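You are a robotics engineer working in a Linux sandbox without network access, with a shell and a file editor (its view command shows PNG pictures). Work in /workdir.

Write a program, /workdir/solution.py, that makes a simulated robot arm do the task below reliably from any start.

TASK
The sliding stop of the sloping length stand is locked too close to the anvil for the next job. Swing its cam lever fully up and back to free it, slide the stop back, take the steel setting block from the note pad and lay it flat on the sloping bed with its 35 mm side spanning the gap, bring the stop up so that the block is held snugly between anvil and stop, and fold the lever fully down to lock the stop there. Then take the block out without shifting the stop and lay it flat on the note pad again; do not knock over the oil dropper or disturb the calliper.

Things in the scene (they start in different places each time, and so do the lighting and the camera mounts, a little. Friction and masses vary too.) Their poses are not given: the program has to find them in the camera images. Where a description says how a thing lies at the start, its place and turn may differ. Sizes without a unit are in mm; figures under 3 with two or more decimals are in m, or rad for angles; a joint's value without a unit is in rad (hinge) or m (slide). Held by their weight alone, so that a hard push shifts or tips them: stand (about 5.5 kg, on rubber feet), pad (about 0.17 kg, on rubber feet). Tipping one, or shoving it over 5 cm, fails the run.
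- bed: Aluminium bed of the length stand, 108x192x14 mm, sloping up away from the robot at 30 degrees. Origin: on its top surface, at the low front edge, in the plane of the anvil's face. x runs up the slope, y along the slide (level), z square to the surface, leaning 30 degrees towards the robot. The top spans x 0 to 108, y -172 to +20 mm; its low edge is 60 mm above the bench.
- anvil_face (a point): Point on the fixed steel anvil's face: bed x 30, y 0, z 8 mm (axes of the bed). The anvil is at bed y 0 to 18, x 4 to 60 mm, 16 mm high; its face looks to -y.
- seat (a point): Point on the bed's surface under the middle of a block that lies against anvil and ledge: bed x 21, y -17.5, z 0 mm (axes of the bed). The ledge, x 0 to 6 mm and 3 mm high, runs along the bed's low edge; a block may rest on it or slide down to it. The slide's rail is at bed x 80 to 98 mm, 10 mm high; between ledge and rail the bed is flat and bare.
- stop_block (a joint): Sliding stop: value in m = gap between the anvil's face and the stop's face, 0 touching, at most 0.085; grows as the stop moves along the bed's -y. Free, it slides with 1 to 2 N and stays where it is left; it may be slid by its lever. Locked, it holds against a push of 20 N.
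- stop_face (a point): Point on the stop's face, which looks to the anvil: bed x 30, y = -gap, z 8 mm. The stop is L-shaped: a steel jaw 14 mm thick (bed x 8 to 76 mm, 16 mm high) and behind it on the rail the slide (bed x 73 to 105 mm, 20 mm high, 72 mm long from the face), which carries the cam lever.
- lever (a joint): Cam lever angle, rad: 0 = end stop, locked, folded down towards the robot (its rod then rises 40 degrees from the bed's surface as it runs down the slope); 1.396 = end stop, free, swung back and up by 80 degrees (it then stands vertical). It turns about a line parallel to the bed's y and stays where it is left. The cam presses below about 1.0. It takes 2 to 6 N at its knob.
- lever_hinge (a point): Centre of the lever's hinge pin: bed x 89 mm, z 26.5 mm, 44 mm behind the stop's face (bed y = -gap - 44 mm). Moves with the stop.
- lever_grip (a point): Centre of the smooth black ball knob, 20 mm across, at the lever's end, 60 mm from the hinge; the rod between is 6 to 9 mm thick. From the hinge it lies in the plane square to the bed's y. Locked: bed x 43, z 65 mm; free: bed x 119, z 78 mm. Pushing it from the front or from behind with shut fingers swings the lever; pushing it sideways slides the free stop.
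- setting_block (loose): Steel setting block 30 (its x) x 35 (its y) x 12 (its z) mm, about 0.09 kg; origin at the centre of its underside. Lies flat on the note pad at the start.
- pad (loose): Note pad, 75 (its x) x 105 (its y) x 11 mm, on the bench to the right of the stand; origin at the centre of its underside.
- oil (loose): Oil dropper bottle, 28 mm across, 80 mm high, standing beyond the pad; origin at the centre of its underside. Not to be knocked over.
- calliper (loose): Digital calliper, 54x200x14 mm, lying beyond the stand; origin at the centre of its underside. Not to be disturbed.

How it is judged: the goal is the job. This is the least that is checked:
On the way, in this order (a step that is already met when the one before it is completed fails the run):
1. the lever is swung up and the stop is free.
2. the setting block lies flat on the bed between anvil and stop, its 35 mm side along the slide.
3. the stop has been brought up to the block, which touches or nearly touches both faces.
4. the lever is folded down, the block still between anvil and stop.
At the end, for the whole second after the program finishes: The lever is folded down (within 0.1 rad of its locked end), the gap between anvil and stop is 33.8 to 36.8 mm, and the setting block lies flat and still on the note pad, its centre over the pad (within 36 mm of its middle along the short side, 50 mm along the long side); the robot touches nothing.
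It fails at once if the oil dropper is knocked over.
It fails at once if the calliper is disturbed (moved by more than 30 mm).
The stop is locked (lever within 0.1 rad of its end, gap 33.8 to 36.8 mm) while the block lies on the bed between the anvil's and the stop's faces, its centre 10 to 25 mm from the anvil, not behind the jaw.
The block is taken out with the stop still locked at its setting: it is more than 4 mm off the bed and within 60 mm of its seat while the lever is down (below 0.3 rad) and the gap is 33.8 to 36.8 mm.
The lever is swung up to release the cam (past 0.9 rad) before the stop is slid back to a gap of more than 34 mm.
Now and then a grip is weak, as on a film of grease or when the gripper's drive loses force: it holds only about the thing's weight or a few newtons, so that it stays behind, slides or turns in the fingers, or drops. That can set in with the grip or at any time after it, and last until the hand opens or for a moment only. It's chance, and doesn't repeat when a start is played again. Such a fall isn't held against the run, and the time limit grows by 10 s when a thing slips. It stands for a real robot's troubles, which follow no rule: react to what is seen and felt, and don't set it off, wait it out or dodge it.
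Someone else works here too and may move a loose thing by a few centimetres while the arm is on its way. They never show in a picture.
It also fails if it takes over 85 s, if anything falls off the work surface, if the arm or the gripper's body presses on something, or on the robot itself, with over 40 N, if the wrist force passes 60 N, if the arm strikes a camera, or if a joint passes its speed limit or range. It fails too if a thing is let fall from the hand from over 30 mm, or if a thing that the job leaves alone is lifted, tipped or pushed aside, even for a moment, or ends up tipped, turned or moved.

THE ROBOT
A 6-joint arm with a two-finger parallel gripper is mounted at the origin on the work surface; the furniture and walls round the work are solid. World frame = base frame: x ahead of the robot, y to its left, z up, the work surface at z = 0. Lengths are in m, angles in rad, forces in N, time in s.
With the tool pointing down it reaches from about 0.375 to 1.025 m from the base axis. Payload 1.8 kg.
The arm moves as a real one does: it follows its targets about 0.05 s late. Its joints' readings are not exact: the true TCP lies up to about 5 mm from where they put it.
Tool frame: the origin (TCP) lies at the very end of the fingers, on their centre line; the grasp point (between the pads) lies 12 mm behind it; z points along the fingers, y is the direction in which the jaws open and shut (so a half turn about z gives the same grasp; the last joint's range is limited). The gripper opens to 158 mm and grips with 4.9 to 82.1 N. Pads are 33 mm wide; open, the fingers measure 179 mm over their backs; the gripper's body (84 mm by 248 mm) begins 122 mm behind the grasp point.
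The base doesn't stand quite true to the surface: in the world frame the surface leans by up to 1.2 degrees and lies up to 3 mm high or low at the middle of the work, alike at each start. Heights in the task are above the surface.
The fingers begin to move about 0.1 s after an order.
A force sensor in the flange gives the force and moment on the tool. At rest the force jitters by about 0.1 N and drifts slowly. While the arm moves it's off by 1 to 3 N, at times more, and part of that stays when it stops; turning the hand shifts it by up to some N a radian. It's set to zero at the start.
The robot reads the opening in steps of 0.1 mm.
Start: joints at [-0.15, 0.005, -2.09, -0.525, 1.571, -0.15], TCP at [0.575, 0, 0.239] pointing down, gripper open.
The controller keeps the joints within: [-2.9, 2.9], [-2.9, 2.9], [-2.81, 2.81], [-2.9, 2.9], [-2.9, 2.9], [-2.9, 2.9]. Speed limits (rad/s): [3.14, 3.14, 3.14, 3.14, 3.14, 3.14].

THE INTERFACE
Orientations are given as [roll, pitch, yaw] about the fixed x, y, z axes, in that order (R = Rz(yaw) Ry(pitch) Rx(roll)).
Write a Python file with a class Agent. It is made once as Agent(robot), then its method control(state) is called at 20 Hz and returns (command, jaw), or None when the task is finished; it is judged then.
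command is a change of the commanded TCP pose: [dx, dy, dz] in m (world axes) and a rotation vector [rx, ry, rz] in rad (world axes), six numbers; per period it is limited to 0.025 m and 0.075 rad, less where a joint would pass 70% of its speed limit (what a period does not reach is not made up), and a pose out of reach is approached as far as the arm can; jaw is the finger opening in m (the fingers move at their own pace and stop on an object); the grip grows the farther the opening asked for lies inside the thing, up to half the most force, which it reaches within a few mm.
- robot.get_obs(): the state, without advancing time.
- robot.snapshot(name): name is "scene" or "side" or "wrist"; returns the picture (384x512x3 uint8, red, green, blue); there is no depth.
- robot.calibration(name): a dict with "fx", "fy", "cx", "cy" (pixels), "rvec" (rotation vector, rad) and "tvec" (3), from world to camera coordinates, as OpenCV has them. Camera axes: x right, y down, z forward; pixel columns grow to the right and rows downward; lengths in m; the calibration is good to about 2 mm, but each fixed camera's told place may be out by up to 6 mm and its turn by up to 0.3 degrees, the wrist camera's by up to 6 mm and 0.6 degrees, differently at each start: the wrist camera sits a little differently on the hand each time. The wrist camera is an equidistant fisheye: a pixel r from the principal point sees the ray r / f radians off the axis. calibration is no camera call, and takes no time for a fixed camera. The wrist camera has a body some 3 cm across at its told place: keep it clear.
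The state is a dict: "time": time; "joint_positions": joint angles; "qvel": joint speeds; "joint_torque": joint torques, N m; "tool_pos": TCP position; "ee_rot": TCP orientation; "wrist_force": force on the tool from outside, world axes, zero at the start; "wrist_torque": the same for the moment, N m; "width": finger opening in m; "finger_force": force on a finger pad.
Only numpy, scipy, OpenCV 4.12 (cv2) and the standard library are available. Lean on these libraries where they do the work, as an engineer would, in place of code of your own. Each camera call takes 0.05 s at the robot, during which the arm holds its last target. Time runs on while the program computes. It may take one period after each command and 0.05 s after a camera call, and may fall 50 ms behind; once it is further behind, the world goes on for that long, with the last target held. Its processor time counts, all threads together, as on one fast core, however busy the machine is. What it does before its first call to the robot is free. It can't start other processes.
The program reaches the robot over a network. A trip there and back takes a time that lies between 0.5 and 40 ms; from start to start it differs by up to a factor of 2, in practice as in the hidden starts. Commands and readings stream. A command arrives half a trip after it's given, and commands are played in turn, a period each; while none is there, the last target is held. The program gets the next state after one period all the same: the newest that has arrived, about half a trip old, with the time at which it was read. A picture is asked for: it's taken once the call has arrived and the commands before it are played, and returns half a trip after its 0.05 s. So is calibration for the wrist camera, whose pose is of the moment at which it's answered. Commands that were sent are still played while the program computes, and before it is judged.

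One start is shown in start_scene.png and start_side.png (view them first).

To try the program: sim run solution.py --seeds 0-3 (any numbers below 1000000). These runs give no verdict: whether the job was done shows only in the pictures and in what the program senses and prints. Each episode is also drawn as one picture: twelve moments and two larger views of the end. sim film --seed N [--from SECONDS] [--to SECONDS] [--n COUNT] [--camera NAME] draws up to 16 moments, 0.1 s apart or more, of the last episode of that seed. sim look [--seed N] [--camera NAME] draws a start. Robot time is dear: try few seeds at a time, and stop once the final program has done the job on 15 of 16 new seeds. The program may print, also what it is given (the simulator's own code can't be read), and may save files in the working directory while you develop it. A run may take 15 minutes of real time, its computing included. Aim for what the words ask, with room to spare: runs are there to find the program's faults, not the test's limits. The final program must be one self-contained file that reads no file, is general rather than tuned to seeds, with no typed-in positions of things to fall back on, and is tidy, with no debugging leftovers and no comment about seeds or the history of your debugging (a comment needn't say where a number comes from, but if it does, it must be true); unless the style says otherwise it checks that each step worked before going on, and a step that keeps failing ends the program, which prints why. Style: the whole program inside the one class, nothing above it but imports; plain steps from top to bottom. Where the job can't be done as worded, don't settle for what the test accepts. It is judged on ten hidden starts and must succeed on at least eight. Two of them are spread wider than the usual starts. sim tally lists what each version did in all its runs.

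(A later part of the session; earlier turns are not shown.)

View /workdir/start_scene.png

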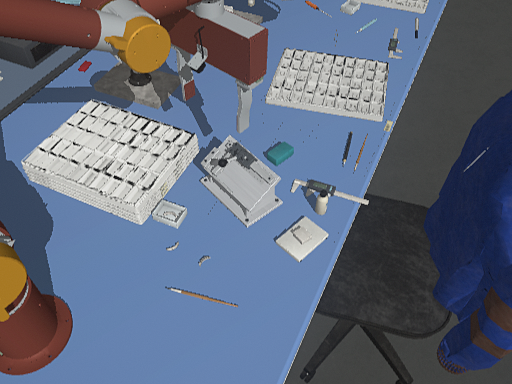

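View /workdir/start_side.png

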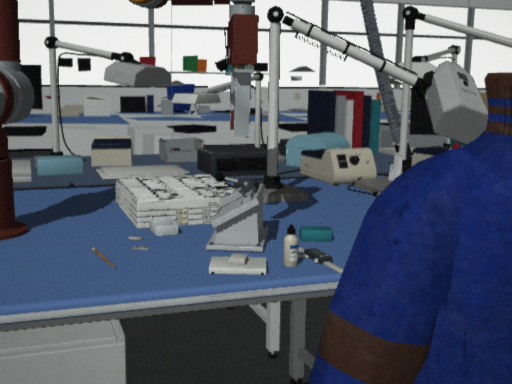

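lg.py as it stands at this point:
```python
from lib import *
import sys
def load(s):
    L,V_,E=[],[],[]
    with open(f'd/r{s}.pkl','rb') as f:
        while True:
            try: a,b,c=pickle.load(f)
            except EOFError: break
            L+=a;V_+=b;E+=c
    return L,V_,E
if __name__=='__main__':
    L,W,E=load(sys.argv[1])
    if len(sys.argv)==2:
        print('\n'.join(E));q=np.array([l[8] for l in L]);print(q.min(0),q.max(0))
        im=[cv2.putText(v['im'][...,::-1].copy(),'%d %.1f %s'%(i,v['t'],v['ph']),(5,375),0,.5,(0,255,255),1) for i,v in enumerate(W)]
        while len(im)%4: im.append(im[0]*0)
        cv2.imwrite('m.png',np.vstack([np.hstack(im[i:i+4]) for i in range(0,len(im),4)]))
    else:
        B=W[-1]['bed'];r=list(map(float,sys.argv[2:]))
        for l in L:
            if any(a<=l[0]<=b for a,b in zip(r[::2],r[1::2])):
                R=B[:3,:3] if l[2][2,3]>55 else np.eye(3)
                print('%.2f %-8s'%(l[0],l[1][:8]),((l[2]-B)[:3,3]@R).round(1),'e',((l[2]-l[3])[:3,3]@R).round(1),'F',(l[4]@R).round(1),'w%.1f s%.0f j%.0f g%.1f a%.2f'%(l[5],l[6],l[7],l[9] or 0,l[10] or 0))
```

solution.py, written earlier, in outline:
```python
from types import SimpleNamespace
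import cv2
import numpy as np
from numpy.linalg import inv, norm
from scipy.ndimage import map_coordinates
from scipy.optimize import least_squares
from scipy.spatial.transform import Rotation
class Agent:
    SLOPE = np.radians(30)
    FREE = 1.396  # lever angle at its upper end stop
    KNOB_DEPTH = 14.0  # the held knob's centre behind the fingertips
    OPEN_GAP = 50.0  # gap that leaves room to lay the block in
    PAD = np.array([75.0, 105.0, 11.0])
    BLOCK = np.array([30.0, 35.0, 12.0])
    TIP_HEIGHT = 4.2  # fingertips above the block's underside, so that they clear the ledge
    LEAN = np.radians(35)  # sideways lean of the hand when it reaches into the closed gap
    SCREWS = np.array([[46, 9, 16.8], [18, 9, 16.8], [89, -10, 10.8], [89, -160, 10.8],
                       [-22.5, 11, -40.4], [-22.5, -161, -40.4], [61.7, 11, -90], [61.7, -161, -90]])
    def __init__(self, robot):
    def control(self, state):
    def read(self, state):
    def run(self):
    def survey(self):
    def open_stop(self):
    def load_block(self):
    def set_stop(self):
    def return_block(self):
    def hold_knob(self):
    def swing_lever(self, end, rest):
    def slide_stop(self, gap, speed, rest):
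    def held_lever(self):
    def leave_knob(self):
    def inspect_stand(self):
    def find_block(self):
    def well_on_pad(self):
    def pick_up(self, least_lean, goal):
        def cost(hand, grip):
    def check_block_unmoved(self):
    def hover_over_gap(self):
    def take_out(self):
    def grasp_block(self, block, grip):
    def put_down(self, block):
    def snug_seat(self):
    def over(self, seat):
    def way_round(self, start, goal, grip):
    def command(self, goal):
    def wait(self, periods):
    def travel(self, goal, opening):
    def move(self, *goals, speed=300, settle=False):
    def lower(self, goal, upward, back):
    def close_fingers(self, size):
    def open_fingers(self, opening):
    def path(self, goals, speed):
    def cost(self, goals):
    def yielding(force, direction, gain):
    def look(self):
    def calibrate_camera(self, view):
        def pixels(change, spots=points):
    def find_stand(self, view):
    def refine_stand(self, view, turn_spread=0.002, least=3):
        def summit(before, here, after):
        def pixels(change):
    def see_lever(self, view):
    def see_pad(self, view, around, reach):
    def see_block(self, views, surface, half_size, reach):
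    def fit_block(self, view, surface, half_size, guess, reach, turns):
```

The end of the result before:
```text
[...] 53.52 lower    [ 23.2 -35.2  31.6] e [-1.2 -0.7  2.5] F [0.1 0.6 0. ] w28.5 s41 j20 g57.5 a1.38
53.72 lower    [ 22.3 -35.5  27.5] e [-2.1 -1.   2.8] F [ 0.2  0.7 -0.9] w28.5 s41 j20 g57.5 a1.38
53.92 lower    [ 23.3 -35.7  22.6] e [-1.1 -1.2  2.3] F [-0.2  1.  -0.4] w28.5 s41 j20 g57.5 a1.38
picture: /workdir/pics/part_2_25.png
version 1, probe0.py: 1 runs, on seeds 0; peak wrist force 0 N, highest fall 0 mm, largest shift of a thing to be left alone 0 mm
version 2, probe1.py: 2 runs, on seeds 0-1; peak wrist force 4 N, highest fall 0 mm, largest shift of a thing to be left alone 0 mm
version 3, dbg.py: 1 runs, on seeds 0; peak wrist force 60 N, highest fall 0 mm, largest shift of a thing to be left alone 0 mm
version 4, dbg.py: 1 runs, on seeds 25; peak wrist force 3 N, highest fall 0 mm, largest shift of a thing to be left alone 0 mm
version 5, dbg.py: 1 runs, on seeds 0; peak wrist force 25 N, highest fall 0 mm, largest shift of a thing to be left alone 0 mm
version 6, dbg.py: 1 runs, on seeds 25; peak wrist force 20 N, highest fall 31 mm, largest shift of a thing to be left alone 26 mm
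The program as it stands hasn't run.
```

```bash
cd /workdir; cat > je.py <<'E'
from lg import *
from solution import Agent
L,W,E=load(sys.argv[1]);r=list(map(float,sys.argv[2:]))
for i,l in enumerate(L):
    if i%4==0 and any(a<=l[0]<=b for a,b in zip(r[::2],r[1::2])):
        Q=(Agent.joints(L[i-2][3])+Agent.joints(L[i-3][3]))/2
        print('%.1f'%l[0],Q,((Q-l[8])*1e3).round(),l[4].round(1),l[11])
E
python3 je.py 25 24.5 28.5 62.5 67.5
```

```text
24.5 [-0.95  0.38 -2.21 -0.8   1.97 -2.1 ] [-0.  1.  0.  0. -0.  0.] [ 0.5 -0.  -1.3] [-0.73  0.41  0.02]
24.7 [-0.95  0.38 -2.21 -0.79  1.97 -2.1 ] [-0. -0.  0.  1. -0.  0.] [ 0.8 -0.2 -1.5] [-0.82  0.38 -0.  ]
24.9 [-0.95  0.33 -2.24 -0.77  1.97 -2.11] [-4.  7. -0. -5. -2.  1.] [ 0.7 -1.3 -1.4] [-0.86  0.25 -0.06]
25.1 [-0.98  0.19 -2.31 -0.7   1.97 -2.11] [-4. 15.  3.  2. -2. -8.] [-0.  -0.2  0.6] [-0.78  0.4   0.01]
25.3 [-0.99  0.09 -2.43 -0.78  2.   -1.93] [ -6.  10.   9.  14.  -3. -29.] [ 0.5 -0.7  0.1] [-0.71  0.5  -0.  ]
25.5 [-0.98  0.05 -2.57 -1.01  2.02 -1.63] [ -2.   6.  10.  18.   1. -32.] [-1.3 -1.  -0.8] [-0.55  0.71 -0.01]
25.7 [-0.95  0.05 -2.7  -1.28  2.01 -1.3 ] [ -4.   6.   7.  23.   1. -35.] [-0.8  0.1 -0.3] [-0.27  0.67 -0.  ]
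25.9 [-0.88  0.12 -2.8  -1.58  1.95 -0.95] [ -7.   0.   2.  22.   6. -37.] [-2.8  1.2  2.5] [-0.06  0.92  0.04]
26.1 [-0.78  0.23 -2.86 -1.87  1.85 -0.6 ] [-25.  35. -57. -91.  15. -47.] [-0.8  1.1 -1.4] [0.21 0.91 0.07]
26.3 [-0.65  0.31 -2.89 -2.05  1.7  -0.24] [ -23.   83.  -88. -183.   12.  -43.] [-0.2 -0.   0.3] [ 0.19  0.72 -0.01]
26.5 [-0.49  0.31 -2.89 -2.06  1.54  0.11] [  -4.   84.  -87. -189.   -3.  -28.] [-1.3 -0.3 -0.5] [ 0.32  0.74 -0.05]
26.7 [-0.34  0.22 -2.87 -1.9   1.39  0.47] [  15.   50.  -83. -149.  -21.  -12.] [-0.7 -0.1 -0.8] [0.55 0.54 0.02]
26.9 [-0.21  0.09 -2.82 -1.63  1.26  0.82] [ 30.   6. -76. -89. -32.   1.] [-0.5 -0.   0.4] [0.63 0.4  0.01]
27.1 [-0.11 -0.02 -2.74 -1.31  1.19  1.18] [ 38. -27. -68. -37. -36.  11.] [ 0.1  0.1 -0.6] [ 0.69  0.23 -0.01]
27.3 [-0.06 -0.06 -2.68 -1.13  1.16  1.46] [ 44. -39. -55.  17. -38.  39.] [-0.2  0.6 -0.3] [ 0.59  0.18 -0.04]
27.5 [-0.05  0.05 -2.72 -1.36  1.16  1.52] [ 46. -38. -56.  33. -40.  56.] [-0.5  0.5 -0.8] [0.75 0.32 0.03]
27.7 [-0.05  0.24 -2.76 -1.73  1.17  1.52] [ 44. -20. -61.   5. -47.  54.] [-1.   1.  -0.2] [0.74 0.58 0.01]
27.9 [-0.06  0.47 -2.78 -2.09  1.18  1.52] [ 45.   7. -66. -27. -52.  54.] [-0.2  0.6 -0.2] [ 0.7   0.74 -0.01]
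28.1 [-0.06  0.67 -2.76 -2.39  1.18  1.52] [ 46.  36. -60. -69. -57.  53.] [-0.4  2.2  0.3] [ 0.72  0.89 -0.01]
28.3 [-0.07  0.72 -2.76 -2.45  1.19  1.52] [ 47.  52. -58. -84. -56.  51.] [-1.1  0.6  1. ] [0.65 0.87 0.  ]
62.7 [-0.44 -0.01 -2.44 -1.06  1.69 -0.42] [-1.  0.  2.  1.  1. -0.] [ 0.7 -1.2 -0.4] [-0.35  0.39 -0.04]
62.9 [-0.43 -0.01 -2.44 -1.06  1.68 -0.42] [-0.  0.  2.  1.  1. -0.] [-0.1 -1.8 -1.1] [-0.44  0.46 -0.07]
63.1 [-0.43 -0.01 -2.44 -1.06  1.68 -0.41] [-0.  0.  2.  1.  1. -0.] [-1.3 -1.5 -0.8] [-0.47  0.59 -0.06]
63.3 [-0.43 -0.01 -2.44 -1.06  1.68 -0.41] [-0.  0.  2.  1.  2. -0.] [-0.8 -2.1 -2.3] [-0.65  0.54 -0.11]
63.5 [-0.42 -0.01 -2.44 -1.06  1.68 -0.41] [ 1. -0.  1.  2.  5.  0.] [ 0.2 -4.8 -4. ] [-1.36  0.39 -0.27]
63.7 [-0.42 -0.01 -2.44 -1.06  1.68 -0.4 ] [2. 0. 1. 2. 7. 0.] [ 0.8 -6.8 -4.7] [-1.8   0.22 -0.35]
63.9 [-0.42 -0.02 -2.45 -1.07  1.68 -0.41] [-3.  1.  1.  4. 11. -2.] [ 4.  -9.1 -6.4] [-2.52 -0.26 -0.54]
64.1 [-0.43 -0.03 -2.47 -1.07  1.69 -0.42] [-5.  1.  1.  5. 10. -3.] [ 4.2 -7.8 -5.2] [-2.17 -0.53 -0.53]
64.3 [-0.44 -0.04 -2.48 -1.07  1.69 -0.43] [-6.  2.  0.  6.  8. -3.] [ 3.7 -6.1 -3.1] [-1.82 -0.63 -0.46]
64.5 [-0.45 -0.05 -2.5  -1.08  1.69 -0.43] [-7.  2. -0.  7.  6. -3.] [ 4.2 -6.2 -1.4] [-1.65 -0.7  -0.39]
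64.7 [-0.46 -0.05 -2.52 -1.09  1.69 -0.44] [-7.  2. -1.  8.  5. -3.] [ 4.5 -5.7  0.3] [-1.48 -0.81 -0.36]
64.9 [-0.46 -0.06 -2.53 -1.1   1.69 -0.45] [-7.  2. -2. 10.  3. -3.] [ 4.2 -5.4  2. ] [-1.33 -0.97 -0.33]
65.1 [-0.47 -0.06 -2.55 -1.12  1.69 -0.45] [-7.  3. -3. 11.  2. -3.] [ 2.8 -4.2  4.6] [-1.15 -0.87 -0.27]
65.3 [-0.48 -0.06 -2.57 -1.13  1.69 -0.46] [-8.  4. -3. 12.  1. -3.] [ 4.5 -4.   4.7] [-1.12 -1.04 -0.28]
65.5 [-0.48 -0.06 -2.58 -1.15  1.69 -0.46] [-8.  7. -3. 12.  1. -3.] [ 7.7 -4.9 -0. ] [-1.36 -1.59 -0.38]
65.7 [-0.49 -0.05 -2.6  -1.18  1.7  -0.47] [-8.  9. -4. 14.  0. -3.] [-0.3 -1.5  9.5] [-0.62 -0.25 -0.21]
65.9 [-0.49 -0.04 -2.61 -1.2   1.7  -0.47] [-8.  9. -4. 14.  0. -3.] [-2.1 -0.8 10.1] [-0.46  0.18 -0.12]
66.1 [-0.5  -0.03 -2.63 -1.23  1.7  -0.48] [-8.  8. -3. 13.  0. -3.] [-1.5 -2.2  8.7] [-0.67 -0.35 -0.14]
66.3 [-0.5  -0.01 -2.64 -1.25  1.7  -0.48] [-8.  8. -4. 12.  1. -4.] [-0.9 -1.8  9.9] [-0.54  0.17 -0.15]
66.5 [-0.5   0.   -2.65 -1.27  1.7  -0.49] [-8.  7. -4.  8.  1. -3.] [ 4.  -3.5  1.5] [-0.96 -0.78 -0.32]
66.7 [-0.5   0.01 -2.65 -1.28  1.7  -0.49] [-6.  4. -2.  7. -1. -2.] [ 3.3 -1.8  2.2] [-0.78 -0.78 -0.16]
66.9 [-0.5   0.02 -2.65 -1.29  1.7  -0.49] [-3.  1. -1.  6. -4. -1.] [ 4.6 -1.4  3.6] [-0.37 -1.16 -0.08]
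67.1 [-0.5   0.03 -2.65 -1.3   1.7  -0.49] [-1. -0.  5. -2.  3. -1.] [-6.3 -0.5  1.6] [-0.12  1.86  0.  ]
67.3 [-0.5   0.03 -2.65 -1.3   1.7  -0.49] [-1. -0.  3.  2. -2. -0.] [ 1.1 -0.1  1.6] [-0.03  0.26  0.  ]
67.5 [-0.5   0.02 -2.65 -1.29  1.7  -0.49] [ 0. -2.  4.  4. -2.  1.] [0.9 0.3 0.1] [-0.08  0.22 -0.  ]
```

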